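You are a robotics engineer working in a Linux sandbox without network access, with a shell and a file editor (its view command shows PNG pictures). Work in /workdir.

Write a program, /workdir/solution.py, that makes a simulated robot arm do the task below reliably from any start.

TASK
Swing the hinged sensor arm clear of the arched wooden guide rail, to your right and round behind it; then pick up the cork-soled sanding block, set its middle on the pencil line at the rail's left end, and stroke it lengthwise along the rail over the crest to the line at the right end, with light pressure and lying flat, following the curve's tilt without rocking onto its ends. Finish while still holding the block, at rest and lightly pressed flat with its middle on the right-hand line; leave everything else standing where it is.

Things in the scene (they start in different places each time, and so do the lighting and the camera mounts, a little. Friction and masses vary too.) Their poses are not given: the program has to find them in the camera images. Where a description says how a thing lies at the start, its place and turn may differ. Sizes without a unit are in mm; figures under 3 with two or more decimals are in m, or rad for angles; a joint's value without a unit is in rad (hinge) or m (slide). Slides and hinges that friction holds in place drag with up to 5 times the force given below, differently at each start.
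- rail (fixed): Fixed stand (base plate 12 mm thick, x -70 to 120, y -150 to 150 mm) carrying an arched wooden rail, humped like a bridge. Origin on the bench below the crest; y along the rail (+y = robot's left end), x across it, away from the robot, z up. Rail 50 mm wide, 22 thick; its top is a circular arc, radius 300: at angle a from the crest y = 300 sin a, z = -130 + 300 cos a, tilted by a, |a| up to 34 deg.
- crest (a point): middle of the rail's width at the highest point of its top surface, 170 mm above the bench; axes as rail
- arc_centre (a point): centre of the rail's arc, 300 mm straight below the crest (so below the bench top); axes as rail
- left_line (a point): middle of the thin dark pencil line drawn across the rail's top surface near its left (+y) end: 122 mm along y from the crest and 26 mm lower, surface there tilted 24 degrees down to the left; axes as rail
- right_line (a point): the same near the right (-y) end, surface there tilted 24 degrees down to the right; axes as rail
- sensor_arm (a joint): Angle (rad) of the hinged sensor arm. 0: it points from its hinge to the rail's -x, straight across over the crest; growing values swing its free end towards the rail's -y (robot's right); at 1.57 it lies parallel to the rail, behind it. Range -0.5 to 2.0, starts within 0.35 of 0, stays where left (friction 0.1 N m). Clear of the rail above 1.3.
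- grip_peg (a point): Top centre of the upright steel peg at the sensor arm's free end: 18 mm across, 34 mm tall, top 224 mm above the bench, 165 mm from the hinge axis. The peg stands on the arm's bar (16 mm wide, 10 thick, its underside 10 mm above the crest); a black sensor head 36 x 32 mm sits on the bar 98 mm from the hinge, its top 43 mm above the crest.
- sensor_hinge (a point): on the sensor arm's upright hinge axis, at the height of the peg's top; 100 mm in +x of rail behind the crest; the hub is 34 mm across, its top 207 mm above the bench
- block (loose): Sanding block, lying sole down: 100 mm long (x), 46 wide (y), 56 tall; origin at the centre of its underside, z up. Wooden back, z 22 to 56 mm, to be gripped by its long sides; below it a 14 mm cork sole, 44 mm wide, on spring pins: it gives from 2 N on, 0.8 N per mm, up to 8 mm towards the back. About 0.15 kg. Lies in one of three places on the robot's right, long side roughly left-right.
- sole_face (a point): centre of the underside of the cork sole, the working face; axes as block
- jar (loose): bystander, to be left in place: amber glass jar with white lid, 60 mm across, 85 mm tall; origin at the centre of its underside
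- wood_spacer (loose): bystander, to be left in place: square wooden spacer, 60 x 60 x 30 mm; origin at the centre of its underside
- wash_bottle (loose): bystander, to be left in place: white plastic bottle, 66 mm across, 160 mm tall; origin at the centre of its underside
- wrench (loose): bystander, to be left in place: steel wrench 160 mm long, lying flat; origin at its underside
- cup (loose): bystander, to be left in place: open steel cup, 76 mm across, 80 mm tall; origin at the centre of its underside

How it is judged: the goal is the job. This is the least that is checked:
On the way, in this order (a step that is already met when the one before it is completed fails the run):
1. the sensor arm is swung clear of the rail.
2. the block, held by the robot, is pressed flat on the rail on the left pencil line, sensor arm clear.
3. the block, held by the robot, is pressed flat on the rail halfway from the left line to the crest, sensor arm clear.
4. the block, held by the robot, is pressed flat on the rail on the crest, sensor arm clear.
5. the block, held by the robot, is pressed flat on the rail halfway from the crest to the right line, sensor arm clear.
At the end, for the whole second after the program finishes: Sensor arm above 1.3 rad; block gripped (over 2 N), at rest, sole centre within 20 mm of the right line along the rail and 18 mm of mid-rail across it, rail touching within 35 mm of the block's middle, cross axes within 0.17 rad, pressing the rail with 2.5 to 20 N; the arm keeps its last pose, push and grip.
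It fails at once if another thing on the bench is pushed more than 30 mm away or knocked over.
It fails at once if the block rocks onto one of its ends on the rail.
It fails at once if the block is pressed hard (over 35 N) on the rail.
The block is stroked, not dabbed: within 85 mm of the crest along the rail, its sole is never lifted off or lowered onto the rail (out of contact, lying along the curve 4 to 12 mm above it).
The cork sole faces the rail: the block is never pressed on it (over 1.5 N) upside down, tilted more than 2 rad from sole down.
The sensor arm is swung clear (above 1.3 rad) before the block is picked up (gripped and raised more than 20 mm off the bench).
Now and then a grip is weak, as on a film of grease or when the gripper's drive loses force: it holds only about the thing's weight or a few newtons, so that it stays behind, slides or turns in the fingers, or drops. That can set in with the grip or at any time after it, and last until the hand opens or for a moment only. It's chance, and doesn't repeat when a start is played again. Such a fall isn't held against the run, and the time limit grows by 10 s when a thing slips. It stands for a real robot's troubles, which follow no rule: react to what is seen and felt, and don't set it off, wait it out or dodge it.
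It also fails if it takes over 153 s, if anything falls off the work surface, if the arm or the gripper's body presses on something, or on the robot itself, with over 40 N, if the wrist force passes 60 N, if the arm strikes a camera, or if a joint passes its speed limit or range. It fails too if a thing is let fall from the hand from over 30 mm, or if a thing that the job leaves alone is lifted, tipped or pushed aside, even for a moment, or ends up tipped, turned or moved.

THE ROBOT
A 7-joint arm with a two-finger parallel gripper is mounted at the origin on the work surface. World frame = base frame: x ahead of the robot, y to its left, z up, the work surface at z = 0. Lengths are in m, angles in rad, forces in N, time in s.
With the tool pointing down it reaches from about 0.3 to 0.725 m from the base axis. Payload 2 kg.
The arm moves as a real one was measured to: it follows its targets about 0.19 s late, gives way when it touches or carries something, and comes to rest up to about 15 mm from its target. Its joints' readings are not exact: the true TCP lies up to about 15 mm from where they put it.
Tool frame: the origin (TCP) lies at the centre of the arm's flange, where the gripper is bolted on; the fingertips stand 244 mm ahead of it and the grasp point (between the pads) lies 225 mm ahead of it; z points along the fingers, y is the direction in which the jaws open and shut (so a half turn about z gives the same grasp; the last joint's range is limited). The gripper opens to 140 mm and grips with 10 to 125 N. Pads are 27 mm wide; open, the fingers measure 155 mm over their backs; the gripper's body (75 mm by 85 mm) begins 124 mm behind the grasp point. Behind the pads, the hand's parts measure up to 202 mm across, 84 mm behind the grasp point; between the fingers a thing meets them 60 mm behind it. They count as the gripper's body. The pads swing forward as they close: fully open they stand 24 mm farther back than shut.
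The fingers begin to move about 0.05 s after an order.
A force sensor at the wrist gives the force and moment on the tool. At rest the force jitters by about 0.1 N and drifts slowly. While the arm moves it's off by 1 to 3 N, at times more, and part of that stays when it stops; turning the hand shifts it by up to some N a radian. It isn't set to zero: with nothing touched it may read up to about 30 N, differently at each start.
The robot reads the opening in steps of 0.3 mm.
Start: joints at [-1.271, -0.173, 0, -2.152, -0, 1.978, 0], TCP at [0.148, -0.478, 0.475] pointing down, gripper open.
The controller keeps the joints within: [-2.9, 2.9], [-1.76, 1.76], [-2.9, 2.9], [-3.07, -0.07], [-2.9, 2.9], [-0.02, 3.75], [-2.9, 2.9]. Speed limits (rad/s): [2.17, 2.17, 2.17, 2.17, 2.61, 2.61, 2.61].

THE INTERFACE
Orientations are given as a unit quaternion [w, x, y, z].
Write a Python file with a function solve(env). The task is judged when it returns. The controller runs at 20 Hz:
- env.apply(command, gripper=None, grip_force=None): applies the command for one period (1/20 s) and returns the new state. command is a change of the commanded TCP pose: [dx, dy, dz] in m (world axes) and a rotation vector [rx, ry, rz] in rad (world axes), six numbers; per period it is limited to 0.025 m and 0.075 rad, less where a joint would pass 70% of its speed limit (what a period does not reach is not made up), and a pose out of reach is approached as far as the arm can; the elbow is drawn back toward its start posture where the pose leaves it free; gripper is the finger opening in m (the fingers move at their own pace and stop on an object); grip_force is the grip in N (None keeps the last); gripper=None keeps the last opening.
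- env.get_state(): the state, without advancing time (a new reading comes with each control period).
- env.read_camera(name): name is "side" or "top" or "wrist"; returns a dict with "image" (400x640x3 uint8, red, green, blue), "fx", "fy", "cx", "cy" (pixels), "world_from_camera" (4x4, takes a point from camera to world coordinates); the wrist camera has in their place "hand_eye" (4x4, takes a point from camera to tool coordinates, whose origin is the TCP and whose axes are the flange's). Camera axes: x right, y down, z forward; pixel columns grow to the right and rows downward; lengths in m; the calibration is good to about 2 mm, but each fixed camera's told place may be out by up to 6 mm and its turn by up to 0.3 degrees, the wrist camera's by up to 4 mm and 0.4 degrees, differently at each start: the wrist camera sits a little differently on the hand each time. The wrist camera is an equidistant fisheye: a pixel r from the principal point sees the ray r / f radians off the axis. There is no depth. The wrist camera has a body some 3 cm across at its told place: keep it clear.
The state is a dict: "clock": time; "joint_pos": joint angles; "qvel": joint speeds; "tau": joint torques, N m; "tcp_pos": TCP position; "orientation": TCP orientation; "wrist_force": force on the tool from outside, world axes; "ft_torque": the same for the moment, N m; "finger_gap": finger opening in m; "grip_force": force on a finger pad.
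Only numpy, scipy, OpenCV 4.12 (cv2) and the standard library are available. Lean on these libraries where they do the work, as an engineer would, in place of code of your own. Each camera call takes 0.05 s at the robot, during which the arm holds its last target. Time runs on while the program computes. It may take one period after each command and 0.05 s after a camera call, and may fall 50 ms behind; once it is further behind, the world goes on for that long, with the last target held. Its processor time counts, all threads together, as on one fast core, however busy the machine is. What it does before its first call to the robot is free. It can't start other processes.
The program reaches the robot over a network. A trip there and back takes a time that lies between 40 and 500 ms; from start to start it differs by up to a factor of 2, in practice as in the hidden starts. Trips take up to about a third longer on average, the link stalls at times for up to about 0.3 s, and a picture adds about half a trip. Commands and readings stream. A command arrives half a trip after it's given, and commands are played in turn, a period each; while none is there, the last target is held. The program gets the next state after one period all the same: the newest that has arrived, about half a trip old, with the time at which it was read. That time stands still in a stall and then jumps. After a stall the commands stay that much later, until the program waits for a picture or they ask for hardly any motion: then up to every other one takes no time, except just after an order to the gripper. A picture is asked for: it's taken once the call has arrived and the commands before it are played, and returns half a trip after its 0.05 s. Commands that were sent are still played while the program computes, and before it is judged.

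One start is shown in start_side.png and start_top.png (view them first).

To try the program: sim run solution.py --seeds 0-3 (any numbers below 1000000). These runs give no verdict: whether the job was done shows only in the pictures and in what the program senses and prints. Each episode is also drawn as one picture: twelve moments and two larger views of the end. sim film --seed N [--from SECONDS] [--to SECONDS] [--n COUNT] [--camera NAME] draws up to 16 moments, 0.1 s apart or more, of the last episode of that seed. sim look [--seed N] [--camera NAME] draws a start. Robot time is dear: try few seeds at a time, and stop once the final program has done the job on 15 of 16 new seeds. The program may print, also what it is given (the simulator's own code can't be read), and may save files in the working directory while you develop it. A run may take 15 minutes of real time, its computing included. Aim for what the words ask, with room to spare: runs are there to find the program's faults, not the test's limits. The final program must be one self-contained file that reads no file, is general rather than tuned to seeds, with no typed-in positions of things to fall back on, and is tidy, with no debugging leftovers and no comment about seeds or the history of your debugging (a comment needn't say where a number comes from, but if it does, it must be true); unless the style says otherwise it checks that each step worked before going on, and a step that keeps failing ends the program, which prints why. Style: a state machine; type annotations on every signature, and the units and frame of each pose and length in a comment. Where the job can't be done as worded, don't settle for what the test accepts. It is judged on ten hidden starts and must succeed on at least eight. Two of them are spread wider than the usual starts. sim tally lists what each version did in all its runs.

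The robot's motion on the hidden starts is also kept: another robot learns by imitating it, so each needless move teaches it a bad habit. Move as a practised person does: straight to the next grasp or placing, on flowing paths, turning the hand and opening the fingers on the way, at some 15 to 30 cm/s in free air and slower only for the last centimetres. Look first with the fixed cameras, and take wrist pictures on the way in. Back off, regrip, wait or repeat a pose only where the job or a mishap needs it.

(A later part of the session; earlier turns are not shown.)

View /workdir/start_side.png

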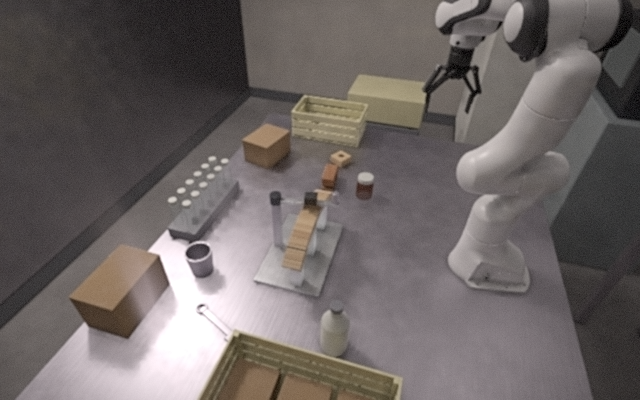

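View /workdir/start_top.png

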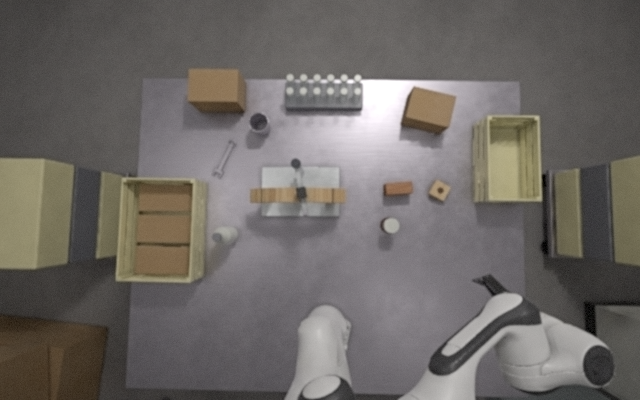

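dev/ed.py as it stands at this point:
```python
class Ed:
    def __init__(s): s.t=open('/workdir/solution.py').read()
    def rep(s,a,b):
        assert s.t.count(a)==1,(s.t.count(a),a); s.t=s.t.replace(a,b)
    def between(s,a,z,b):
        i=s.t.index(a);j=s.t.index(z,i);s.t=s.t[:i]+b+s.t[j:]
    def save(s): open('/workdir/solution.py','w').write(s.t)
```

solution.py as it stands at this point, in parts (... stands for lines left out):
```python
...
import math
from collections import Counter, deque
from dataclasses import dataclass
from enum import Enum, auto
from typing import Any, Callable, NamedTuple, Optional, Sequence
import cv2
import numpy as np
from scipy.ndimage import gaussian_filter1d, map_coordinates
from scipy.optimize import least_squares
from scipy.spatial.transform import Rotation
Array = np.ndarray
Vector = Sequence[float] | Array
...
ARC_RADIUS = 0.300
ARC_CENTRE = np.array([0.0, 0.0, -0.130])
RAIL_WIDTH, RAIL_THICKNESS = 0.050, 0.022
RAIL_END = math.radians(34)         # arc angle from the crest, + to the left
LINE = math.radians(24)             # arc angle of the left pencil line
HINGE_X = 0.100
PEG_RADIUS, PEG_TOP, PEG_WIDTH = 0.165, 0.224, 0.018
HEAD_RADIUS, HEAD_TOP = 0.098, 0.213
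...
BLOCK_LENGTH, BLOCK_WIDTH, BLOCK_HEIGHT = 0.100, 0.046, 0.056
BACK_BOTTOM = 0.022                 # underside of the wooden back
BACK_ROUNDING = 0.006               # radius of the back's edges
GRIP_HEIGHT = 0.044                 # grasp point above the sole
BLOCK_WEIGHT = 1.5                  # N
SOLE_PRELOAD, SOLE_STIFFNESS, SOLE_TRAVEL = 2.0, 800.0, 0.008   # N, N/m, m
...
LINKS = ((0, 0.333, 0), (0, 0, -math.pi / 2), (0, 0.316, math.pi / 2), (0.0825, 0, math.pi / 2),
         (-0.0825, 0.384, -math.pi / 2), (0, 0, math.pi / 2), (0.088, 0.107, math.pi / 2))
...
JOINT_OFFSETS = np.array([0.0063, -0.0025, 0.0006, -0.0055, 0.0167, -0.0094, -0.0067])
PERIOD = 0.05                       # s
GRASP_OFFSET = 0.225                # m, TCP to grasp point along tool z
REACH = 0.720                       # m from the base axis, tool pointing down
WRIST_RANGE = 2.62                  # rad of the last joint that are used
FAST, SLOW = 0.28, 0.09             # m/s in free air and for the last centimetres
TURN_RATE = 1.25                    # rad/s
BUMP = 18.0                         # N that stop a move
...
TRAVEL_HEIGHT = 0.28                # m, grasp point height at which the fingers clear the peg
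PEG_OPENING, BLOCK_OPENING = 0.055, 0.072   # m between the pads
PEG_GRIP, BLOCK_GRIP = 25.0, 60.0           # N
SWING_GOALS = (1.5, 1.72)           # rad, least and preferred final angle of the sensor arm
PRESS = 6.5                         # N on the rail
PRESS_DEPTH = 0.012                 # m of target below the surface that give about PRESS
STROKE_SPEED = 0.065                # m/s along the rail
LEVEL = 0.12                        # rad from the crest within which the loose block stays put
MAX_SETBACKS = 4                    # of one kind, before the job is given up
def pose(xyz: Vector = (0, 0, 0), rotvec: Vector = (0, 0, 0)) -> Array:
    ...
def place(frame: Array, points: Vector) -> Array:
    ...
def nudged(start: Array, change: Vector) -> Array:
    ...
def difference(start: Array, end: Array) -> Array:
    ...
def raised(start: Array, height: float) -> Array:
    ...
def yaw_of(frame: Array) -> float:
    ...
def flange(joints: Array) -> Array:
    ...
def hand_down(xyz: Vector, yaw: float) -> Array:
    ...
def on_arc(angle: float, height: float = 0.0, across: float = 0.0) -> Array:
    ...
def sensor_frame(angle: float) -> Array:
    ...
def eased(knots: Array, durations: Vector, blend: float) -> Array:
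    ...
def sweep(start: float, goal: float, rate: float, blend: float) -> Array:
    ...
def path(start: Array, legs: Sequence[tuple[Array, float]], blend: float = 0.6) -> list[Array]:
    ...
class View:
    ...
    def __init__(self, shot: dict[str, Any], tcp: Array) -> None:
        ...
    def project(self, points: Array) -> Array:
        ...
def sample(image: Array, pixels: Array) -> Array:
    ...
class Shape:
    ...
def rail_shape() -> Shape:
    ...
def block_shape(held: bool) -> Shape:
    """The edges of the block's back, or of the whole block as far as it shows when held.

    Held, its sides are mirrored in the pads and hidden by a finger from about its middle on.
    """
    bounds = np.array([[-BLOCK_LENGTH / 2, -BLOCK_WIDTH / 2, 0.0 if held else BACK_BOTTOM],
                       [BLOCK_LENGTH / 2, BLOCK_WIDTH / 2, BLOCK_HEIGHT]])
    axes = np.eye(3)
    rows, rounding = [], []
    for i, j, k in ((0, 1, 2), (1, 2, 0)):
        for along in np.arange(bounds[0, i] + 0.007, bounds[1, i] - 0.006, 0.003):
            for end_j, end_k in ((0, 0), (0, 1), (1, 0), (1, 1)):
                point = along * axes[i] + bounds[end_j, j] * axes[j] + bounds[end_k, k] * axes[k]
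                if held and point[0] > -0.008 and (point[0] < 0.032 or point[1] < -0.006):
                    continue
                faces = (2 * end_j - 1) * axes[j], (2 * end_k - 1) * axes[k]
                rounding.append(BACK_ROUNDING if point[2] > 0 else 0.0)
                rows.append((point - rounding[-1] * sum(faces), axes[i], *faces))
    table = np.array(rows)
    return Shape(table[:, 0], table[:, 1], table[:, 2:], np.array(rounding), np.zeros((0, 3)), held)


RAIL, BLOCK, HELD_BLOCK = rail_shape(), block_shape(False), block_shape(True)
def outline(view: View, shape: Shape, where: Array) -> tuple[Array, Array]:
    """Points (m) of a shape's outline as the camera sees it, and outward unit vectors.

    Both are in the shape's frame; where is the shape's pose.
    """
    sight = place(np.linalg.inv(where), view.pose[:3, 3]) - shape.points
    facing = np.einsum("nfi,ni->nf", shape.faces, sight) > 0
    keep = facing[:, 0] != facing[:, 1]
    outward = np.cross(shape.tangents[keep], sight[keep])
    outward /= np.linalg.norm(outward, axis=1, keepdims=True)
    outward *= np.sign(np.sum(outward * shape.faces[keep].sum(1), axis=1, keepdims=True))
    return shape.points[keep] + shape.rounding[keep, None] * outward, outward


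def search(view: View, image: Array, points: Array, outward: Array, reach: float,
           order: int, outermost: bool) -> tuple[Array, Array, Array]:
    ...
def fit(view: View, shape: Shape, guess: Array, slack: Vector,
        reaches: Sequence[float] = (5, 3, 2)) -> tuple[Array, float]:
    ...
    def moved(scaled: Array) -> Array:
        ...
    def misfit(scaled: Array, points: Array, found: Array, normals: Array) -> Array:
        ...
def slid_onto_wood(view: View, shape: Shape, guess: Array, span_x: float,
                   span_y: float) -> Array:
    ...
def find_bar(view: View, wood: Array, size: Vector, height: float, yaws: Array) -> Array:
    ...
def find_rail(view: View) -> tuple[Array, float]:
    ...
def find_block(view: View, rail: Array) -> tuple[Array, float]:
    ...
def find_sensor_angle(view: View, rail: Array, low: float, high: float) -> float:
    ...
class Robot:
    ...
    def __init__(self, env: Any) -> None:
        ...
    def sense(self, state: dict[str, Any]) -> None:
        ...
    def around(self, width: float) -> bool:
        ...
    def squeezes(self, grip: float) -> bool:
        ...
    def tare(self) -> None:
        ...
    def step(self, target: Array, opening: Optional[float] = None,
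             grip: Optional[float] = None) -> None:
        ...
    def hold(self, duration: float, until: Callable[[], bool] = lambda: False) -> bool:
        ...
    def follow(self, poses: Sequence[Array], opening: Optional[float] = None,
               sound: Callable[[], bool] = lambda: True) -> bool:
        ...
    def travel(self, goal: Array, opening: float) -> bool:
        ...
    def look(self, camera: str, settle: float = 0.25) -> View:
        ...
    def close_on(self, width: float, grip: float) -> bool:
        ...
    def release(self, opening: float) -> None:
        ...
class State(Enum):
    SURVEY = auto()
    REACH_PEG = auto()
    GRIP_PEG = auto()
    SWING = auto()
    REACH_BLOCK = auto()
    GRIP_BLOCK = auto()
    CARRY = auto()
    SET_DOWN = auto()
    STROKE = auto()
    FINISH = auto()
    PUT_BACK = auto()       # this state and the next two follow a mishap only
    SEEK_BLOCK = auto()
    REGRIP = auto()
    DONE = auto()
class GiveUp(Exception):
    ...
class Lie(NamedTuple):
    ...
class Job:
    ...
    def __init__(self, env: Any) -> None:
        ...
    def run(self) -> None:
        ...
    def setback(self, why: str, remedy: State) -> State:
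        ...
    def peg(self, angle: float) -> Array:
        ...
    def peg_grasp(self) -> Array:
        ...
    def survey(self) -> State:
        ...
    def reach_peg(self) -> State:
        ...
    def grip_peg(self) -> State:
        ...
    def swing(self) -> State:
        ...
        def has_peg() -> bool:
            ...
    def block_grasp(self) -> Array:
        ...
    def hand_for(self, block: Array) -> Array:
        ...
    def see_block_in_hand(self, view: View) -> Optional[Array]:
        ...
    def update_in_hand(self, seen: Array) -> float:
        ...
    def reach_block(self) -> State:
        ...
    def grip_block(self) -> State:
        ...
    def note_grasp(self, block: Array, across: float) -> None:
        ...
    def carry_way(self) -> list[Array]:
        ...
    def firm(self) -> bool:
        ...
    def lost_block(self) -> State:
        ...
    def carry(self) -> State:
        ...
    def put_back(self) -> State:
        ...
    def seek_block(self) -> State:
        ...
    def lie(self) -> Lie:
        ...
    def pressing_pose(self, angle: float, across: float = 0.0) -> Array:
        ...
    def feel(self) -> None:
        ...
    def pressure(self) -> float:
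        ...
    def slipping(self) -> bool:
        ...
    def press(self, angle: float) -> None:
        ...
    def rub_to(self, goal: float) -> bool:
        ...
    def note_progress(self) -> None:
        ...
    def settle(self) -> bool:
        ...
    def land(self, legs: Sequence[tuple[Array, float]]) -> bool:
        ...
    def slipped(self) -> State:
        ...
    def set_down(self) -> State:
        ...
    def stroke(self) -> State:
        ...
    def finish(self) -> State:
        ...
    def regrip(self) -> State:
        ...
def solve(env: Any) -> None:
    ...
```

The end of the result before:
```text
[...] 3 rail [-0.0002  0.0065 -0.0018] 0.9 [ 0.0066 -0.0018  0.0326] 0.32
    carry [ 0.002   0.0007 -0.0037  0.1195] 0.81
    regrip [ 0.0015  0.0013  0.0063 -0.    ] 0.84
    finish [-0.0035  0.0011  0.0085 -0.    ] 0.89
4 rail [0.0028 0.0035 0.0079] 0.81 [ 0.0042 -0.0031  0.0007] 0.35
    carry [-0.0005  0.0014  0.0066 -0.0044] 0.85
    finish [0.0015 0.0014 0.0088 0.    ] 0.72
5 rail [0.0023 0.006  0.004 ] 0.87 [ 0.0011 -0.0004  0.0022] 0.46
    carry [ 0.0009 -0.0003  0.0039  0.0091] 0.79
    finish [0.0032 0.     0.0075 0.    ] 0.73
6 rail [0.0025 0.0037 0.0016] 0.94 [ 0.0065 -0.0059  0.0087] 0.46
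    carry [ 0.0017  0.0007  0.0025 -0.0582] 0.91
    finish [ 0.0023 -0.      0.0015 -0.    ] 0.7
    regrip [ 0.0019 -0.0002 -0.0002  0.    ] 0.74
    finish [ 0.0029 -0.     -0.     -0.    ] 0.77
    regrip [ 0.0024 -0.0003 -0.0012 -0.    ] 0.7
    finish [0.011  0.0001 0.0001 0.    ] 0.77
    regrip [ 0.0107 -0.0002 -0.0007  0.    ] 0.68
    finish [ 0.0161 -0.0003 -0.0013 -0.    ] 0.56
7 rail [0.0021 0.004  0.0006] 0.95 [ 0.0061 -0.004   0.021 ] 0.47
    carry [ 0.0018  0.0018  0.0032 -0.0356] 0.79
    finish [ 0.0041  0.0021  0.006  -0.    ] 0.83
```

```bash
cd /workdir/dev; cat > ov3.py <<'E'
import sys,pickle
sys.path.insert(0,'/workdir');from solution import *
np.set_printoptions(precision=4,suppress=True,linewidth=170)
def feats(x):
    r,g,b=cv2.split(cv2.GaussianBlur(x['shot']['image'].astype(np.float32),(0,0),.7));return dict(rb=r-b,nrb=300*(r-b)/(r+g+b+20))
for sd in (2,3,4,5):
    d=pickle.load(open(f'data/cal{sd}.pkl','rb'));S=d['shots'];o=[]
    for x in S[2:13]:
        v=View(x['shot'],flange(x['s']['joint_pos']+JOINT_OFFSETS));v.wood=feats(x)['rb']
        R,a=fit(v,RAIL,slid_onto_wood(v,RAIL,d['rail'],.03,.03),(.02,.02,0,0,0,.03));o.append(R[:2,3])
    o=np.array(o);print(((o-o.mean(0))*1e3).round(1).T)
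ims=[]
for sd in (0,1,3,4,5,6,7):
    d=pickle.load(open(f'old/run{sd}.pkl','rb'));S=d['shots']
    V=[View(x['shot'],flange(x['s']['joint_pos']+JOINT_OFFSETS)) for x in S]
    R0,_=find_rail(V[0]);R0=slid_onto_wood(V[1],RAIL,R0,.03,.03)
    H=flange(S[3]['s']['joint_pos']+JOINT_OFFSETS)@pose((0,0,.225));I=pose((0,0,.044 if sd>1 else .04),(np.pi,0,0));G=slid_onto_wood(V[3],HELD_BLOCK,H@I,.03,.006)
    for f in('wood','rb','nrb'):
        if f!='wood':
            for v,x in zip(V,S): v.wood=feats(x)[f]
        R1,a=fit(V[1],RAIL,R0,(.02,.02,.01,0,0,.03));z=R1[2,3];R1,a=fit(V[1],RAIL,R0,(.02,.02,0,0,0,.03));R2,b=fit(V[3],RAIL,R1,(0.008,0.008,0,0,0,0),(10,4,2))
        B,q=fit(V[3],HELD_BLOCK,G,(0.01,0.005,0.01,0,0.15,0.005),(12,8,4,2))
        print(sd,f,'z%.4f'%z,difference(R0,R1)[[0,1,5]],round(a,2),difference(R1,R2)[[0,1]],round(b,2),'|',difference(I,np.linalg.inv(H)@B)[[0,1,2,4]],round(q,2))
        if f=='rb' and sd in(1,3,6,7):
            im=cv2.resize(S[3]['shot']['image'][...,::-1],None,fx=4,fy=4,interpolation=cv2.INTER_CUBIC)
            for sh,T in((HELD_BLOCK,B),(RAIL,R2)):
                for u in V[3].project(place(T,np.r_[outline(V[3],sh,T)[0],sh.marks])): cv2.circle(im,tuple(((u+.5)*4).astype(int)),1,(0,255,0),-1)
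            ims.append(im[400:1320,940:1760])
cv2.imwrite('t.png',np.vstack([np.hstack(ims[:2]),np.hstack(ims[2:])]))
E
python3 ov3.py
```

View /workdir/dev/t.png

```text
[[ 1.4 -0.6 -0.7 -0.6 -0.8 -2.3  1.8  1.9  0.3  1.4 -1.9]
 [ 1.6 -1.3 -1.1 -1.8 -3.2 -1.3  0.5  3.1  3.3  1.9 -1.6]]
[[-0.8 -0.8 -0.7 -0.7 -0.9 -0.4  0.3  0.9  1.8  2.1 -0.8]
 [-0.3 -0.2  0.4  0.8  0.1  1.9 -0.5 -0.8 -0.6 -1.6  0.8]]
[[-0.2 -0.2  0.   0.2  0.5  0.5 -0.2 -0.3 -0.4 -0.8  1. ]
 [ 1.3  1.   0.8  0.4 -0.8  0.4 -0.8 -1.5 -1.6  0.3  0.5]]
[[ 1.   0.4  0.3  0.1  0.4  2.4 -1.4 -2.9 -1.5 -2.4  3.8]
 [ 1.9  1.3  1.9  1.7  1.1  0.1  0.9 -1.7 -4.5 -2.2 -0.3]]
0 wood z0.0003 [ 0.0004 -0.0026  0.0035] 0.9 [ 0.0031 -0.0028] 0.56 | [-0.0028  0.0004  0.0051 -0.0612] 0.96
0 rb z0.0001 [ 0.     -0.0024  0.0034] 0.92 [ 0.0031 -0.003 ] 0.63 | [-0.0032  0.0006  0.0025 -0.0191] 0.94
0 nrb z0.0002 [ 0.0004 -0.0026  0.0037] 0.9 [ 0.0031 -0.0028] 0.6 | [-0.0027  0.0004  0.0051 -0.0555] 0.94
1 wood z0.0010 [-0.0001  0.0004  0.0063] 0.95 [ 0.0024 -0.0051] 0.62 | [-0.0005  0.0039 -0.0003  0.0802] 0.7
1 rb z0.0005 [-0.0004  0.0003  0.006 ] 0.95 [ 0.0016 -0.0052] 0.59 | [-0.0017  0.0038 -0.0003  0.0349] 0.83
1 nrb z0.0010 [-0.0001  0.0003  0.0062] 0.95 [ 0.0023 -0.0051] 0.62 | [-0.0007  0.0038 -0.0005  0.0804] 0.8
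3 wood z0.0022 [ 0.0001  0.0005 -0.0018] 0.9 [ 0.0042 -0.0017] 0.25 | [ 0.002   0.0007 -0.0037  0.1195] 0.81
3 rb z0.0018 [ 0.0004  0.0008 -0.0038] 0.96 [ 0.0028 -0.0031] 0.48 | [-0.0004  0.0006  0.0013 -0.0538] 0.85
3 nrb z0.0022 [ 0.0001  0.0005 -0.0023] 0.91 [ 0.0039 -0.002 ] 0.27 | [ 0.0021  0.0007 -0.0035  0.1201] 0.79
4 wood z-0.0032 [-0.0007  0.0012  0.0079] 0.81 [ 0.0042 -0.0031] 0.35 | [-0.0005  0.0014  0.0066 -0.0044] 0.85
4 rb z-0.0040 [-0.0011  0.0015  0.0059] 0.81 [ 0.004  -0.0035] 0.46 | [-0.0008  0.0014  0.0067 -0.0494] 0.85
4 nrb z-0.0034 [-0.0009  0.0011  0.0065] 0.83 [ 0.0044 -0.0031] 0.36 | [-0.0004  0.0014  0.0069 -0.0095] 0.85
5 wood z-0.0017 [-0.0001 -0.0003  0.004 ] 0.87 [ 0.0009 -0.0004] 0.47 | [ 0.0009 -0.0003  0.0039  0.0091] 0.79
5 rb z-0.0025 [-0.0009 -0.     -0.0014] 0.88 [ 0.     -0.0011] 0.44 | [ 0.0004 -0.      0.0054 -0.0435] 0.72
5 nrb z-0.0018 [-0.0002 -0.0002  0.0027] 0.88 [ 0.0008 -0.0006] 0.48 | [ 0.0009 -0.0002  0.0042  0.001 ] 0.79
6 wood z0.0025 [-0.0009 -0.0021  0.0016] 0.94 [ 0.0061 -0.0059] 0.44 | [ 0.0017  0.0007  0.0025 -0.0582] 0.91
6 rb z0.0025 [-0.0013 -0.0022  0.0023] 0.94 [ 0.0054 -0.0057] 0.42 | [ 0.0033  0.0021  0.0077 -0.227 ] 0.74
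6 nrb z0.0024 [-0.0009 -0.002   0.0017] 0.94 [ 0.0059 -0.0059] 0.42 | [ 0.0017  0.0008  0.0023 -0.0475] 0.91
7 wood z0.0014 [-0.0012  0.0014  0.0006] 0.95 [ 0.0036 -0.0037] 0.37 | [ 0.0018  0.0018  0.0032 -0.0356] 0.79
7 rb z0.0003 [-0.0009  0.0015  0.0002] 0.94 [ 0.0034 -0.0039] 0.42 | [ 0.0012  0.0016  0.0036 -0.0451] 0.77
7 nrb z0.0013 [-0.0012  0.0014  0.0005] 0.95 [ 0.0035 -0.0036] 0.38 | [ 0.0017  0.0019  0.0036 -0.0378] 0.83
```

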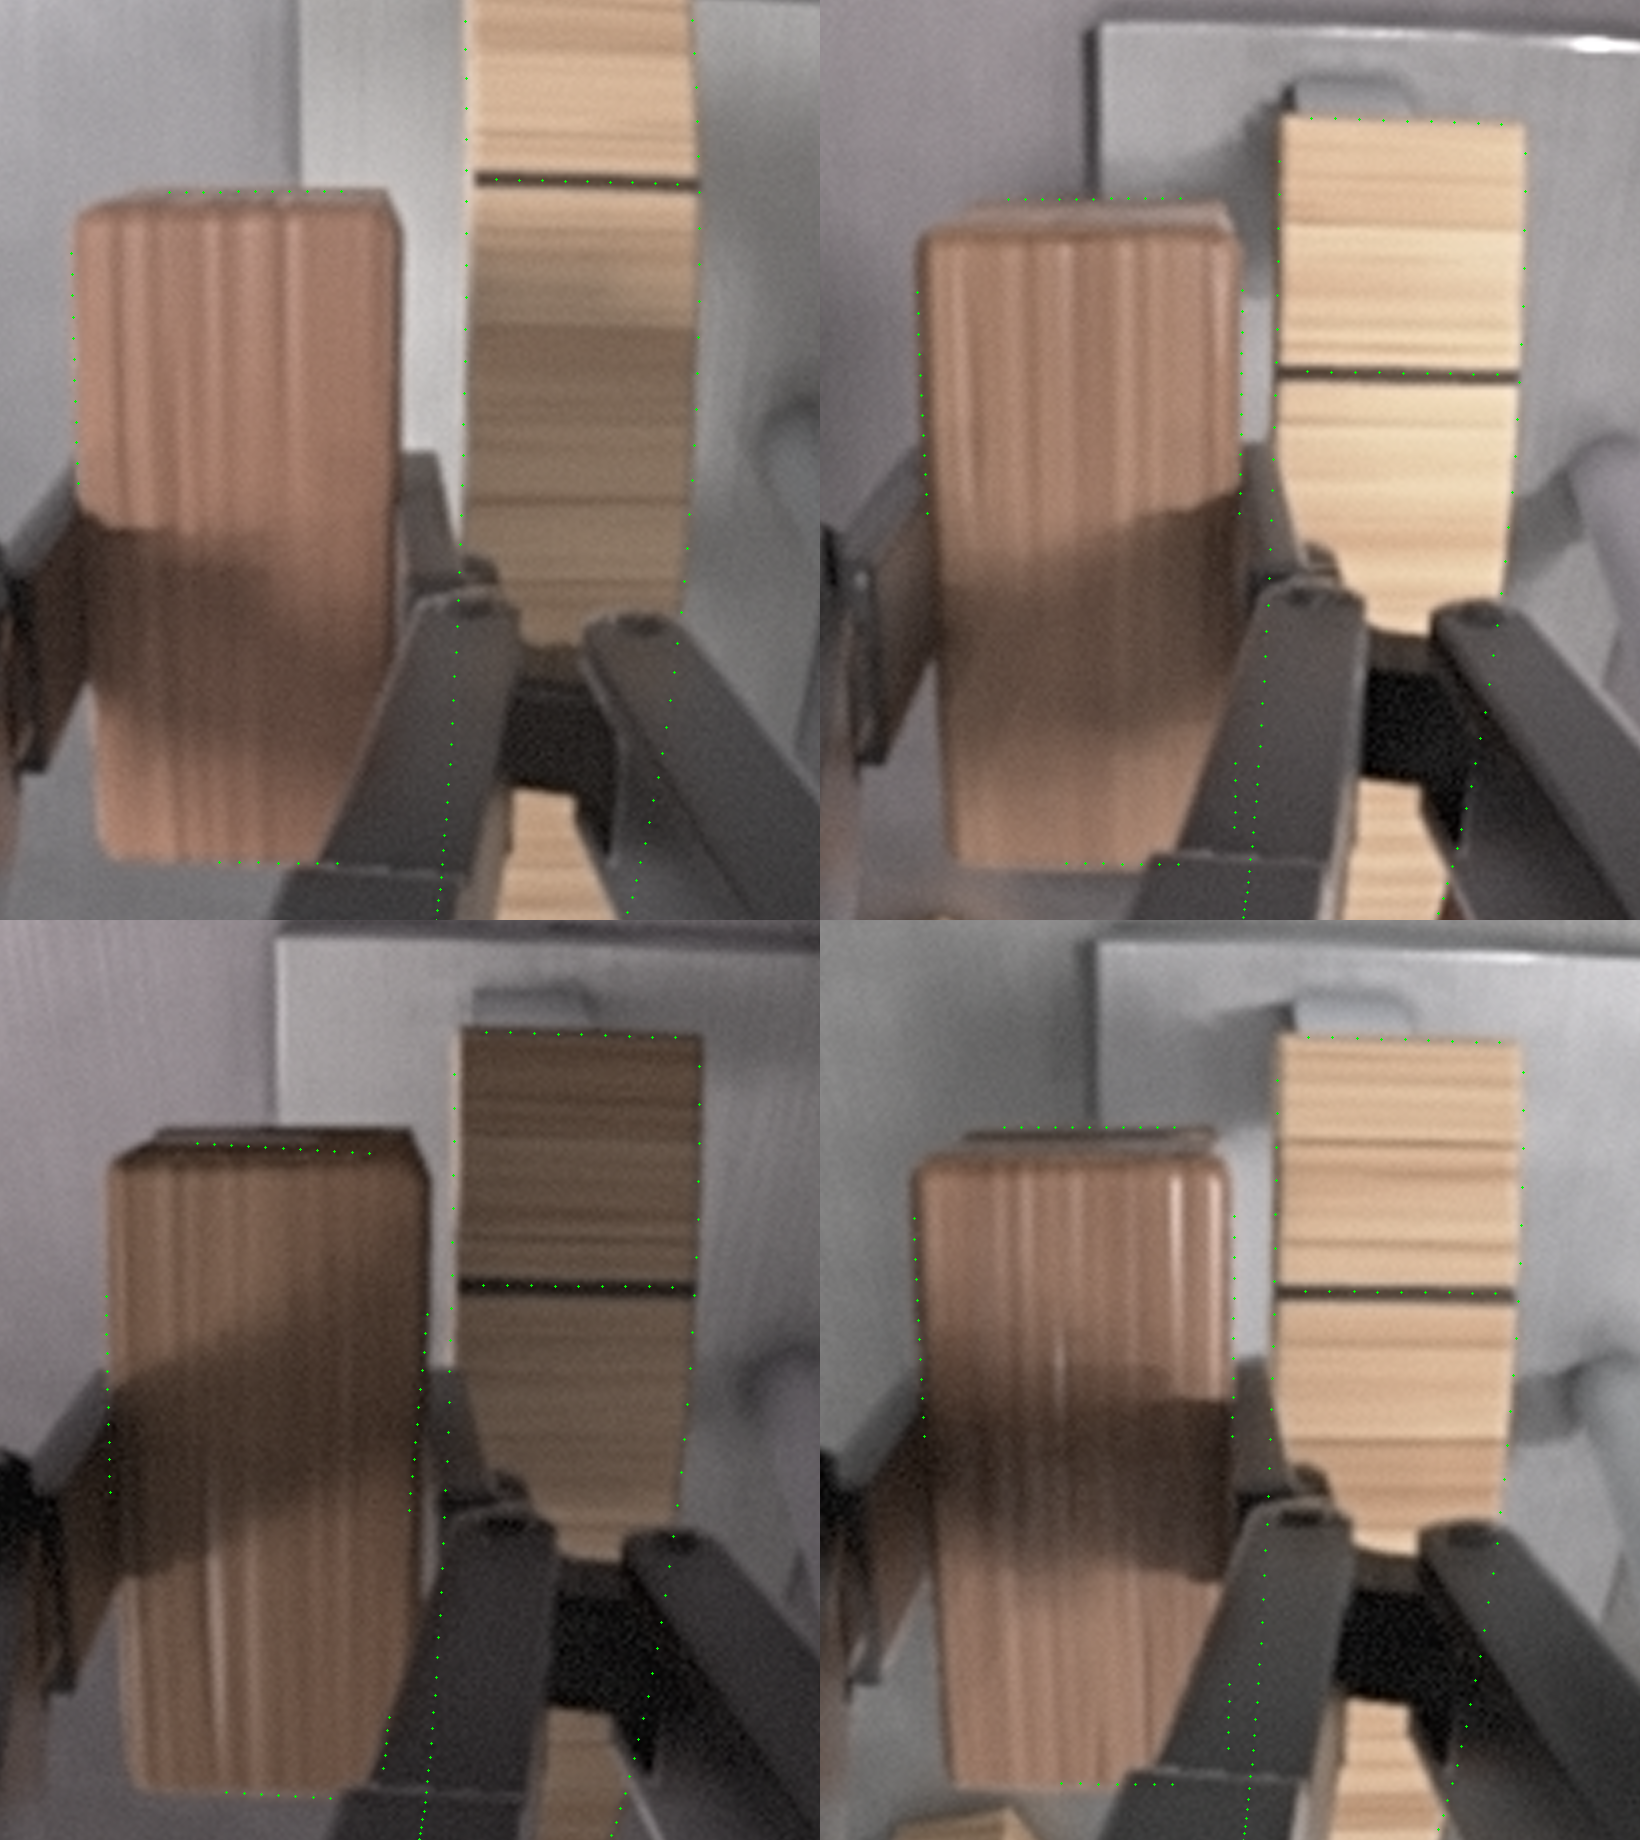

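```bash
cd /workdir/dev; python3 - <<'E'
from ed import Ed
e=Ed()
e.rep("point[1] < -0.006","point[1] > 0.006")
e.rep("shape.faces, sight) > 0","shape.faces, sight) > shape.rounding[:, None]")
e.save()
E
python3 ov3.py | grep wood | cut -d'|' -f2;  python3 ov3.py | grep " rb" | cut -d'|' -f2
cat > tm.py <<'E'
import sys,pickle
sys.path.insert(0,'/workdir');from solution import *
np.set_printoptions(precision=1,suppress=True,linewidth=170)
for sd in (3,4,6,7):
    d=pickle.load(open(f'old/run{sd}.pkl','rb'));L=d['log'];t=np.array([l['s']['clock'] for l in L])
    for k in(1,3):
        x=d['shots'][k];T=flange(x['s']['joint_pos']+JOINT_OFFSETS);c=x['s']['clock'];P=place(d['rail'],on_arc(.42 if k==3 else 0)[:3,3]);p=place(np.linalg.inv(T),P)
        i=np.searchsorted(t,c-1e-6)
        print(sd,k,*['%.2f:%s'%(t[j]-c,1e3*(place(flange(L[j]['s']['joint_pos']+JOINT_OFFSETS),p)-P)[:2]) for j in(i-2,i-1,i,i+1,i+2,i+4,i+6,i+9)],'qd',np.abs(x['s']['qvel']).max().round(2))
E
python3 tm.py
```

```text
 [-0.0027  0.0001  0.0029 -0.0051] 0.98
 [-0.      0.0039  0.0009  0.0634] 0.98
 [-0.0007  0.0006 -0.0013 -0.0265] 0.94
 [-0.0008  0.0012  0.0087 -0.0785] 0.94
 [ 0.0009 -0.0003  0.0043 -0.0072] 0.94
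 [ 0.0019 -0.0001 -0.001   0.0411] 1.0
 [ 0.0018  0.0018  0.0031 -0.0352] 0.96
 [-0.0032  0.0004  0.0017 -0.0096] 1.0
 [-0.0013  0.0041  0.0015  0.0122] 0.9
 [-0.0004  0.0005 -0.0002 -0.0375] 1.0
 [-0.0009  0.0012  0.0063 -0.059 ] 1.0
 [ 0.0003 -0.      0.0031 -0.0353] 0.96
 [ 0.0043  0.0001 -0.0002  0.0826] 0.92
 [ 0.0012  0.0014  0.0025 -0.0515] 0.94
3 1 -0.73:[-25.8 -21.6] -0.68:[-20.  -15.6] 0.05:[0.  0.3] 0.09:[-0.   0.5] 0.14:[-0.   0.7] 0.25:[-0.   0.8] 0.34:[-0.   0.8] 0.51:[-0.   0.7] qd 0.06
3 3 -0.73:[-10.5 -21.4] -0.69:[-10.8 -16.6] 0.03:[-0.   0.2] 0.10:[-0.2  0.5] 0.14:[-0.2  0.6] 0.25:[-0.3  0.7] 0.34:[-0.2  0.7] 0.48:[-0.2  0.5] qd 0.04
4 1 -0.83:[-18.2 -44.3] -0.77:[-12.1 -33.3] 0.06:[-0.1  0.4] 0.11:[-0.2  0.6] 0.15:[-0.2  0.7] 0.24:[-0.2  0.7] 0.33:[-0.2  0.7] 0.51:[-0.2  0.7] qd 0.06
4 3 -0.89:[-20.6 -34.4] -0.82:[-18.6 -24.8] 0.03:[-0.   0.1] 0.10:[-0.1  0.2] 0.14:[-0.1  0.2] 0.24:[-0.1  0.2] 0.35:[-0.1  0. ] 0.50:[-0.  -0.1] qd 0.02
6 1 -0.71:[-26.1 -26. ] -0.67:[-21.1 -20.1] 0.05:[-0.1  0.3] 0.09:[-0.1  0.5] 0.15:[-0.1  0.8] 0.25:[-0.2  0.9] 0.33:[-0.1  0.8] 0.50:[-0.1  0.6] qd 0.07
6 3 -0.80:[-18.  -17.2] -0.75:[-17.  -12.7] 0.05:[0.2 0. ] 0.11:[0.2 0.1] 0.16:[0.2 0.1] 0.26:[0.2 0.1] 0.36:[0.3 0. ] 0.50:[ 0.3 -0. ] qd 0.03
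7 1 -0.71:[-24.9 -24.9] -0.64:[-16.8 -15.4] 0.06:[-0.   0.4] 0.11:[-0.   0.7] 0.16:[-0.1  0.8] 0.26:[-0.1  1. ] 0.34:[-0.  1.] 0.51:[-0.   0.9] qd 0.07
7 3 -0.70:[-16.  -13.7] -0.64:[-14.4  -7.5] 0.05:[-0.   0.2] 0.10:[-0.1  0.5] 0.15:[-0.1  0.6] 0.24:[-0.1  0.6] 0.35:[-0.1  0.5] 0.50:[0.  0.2] qd 0.05
```

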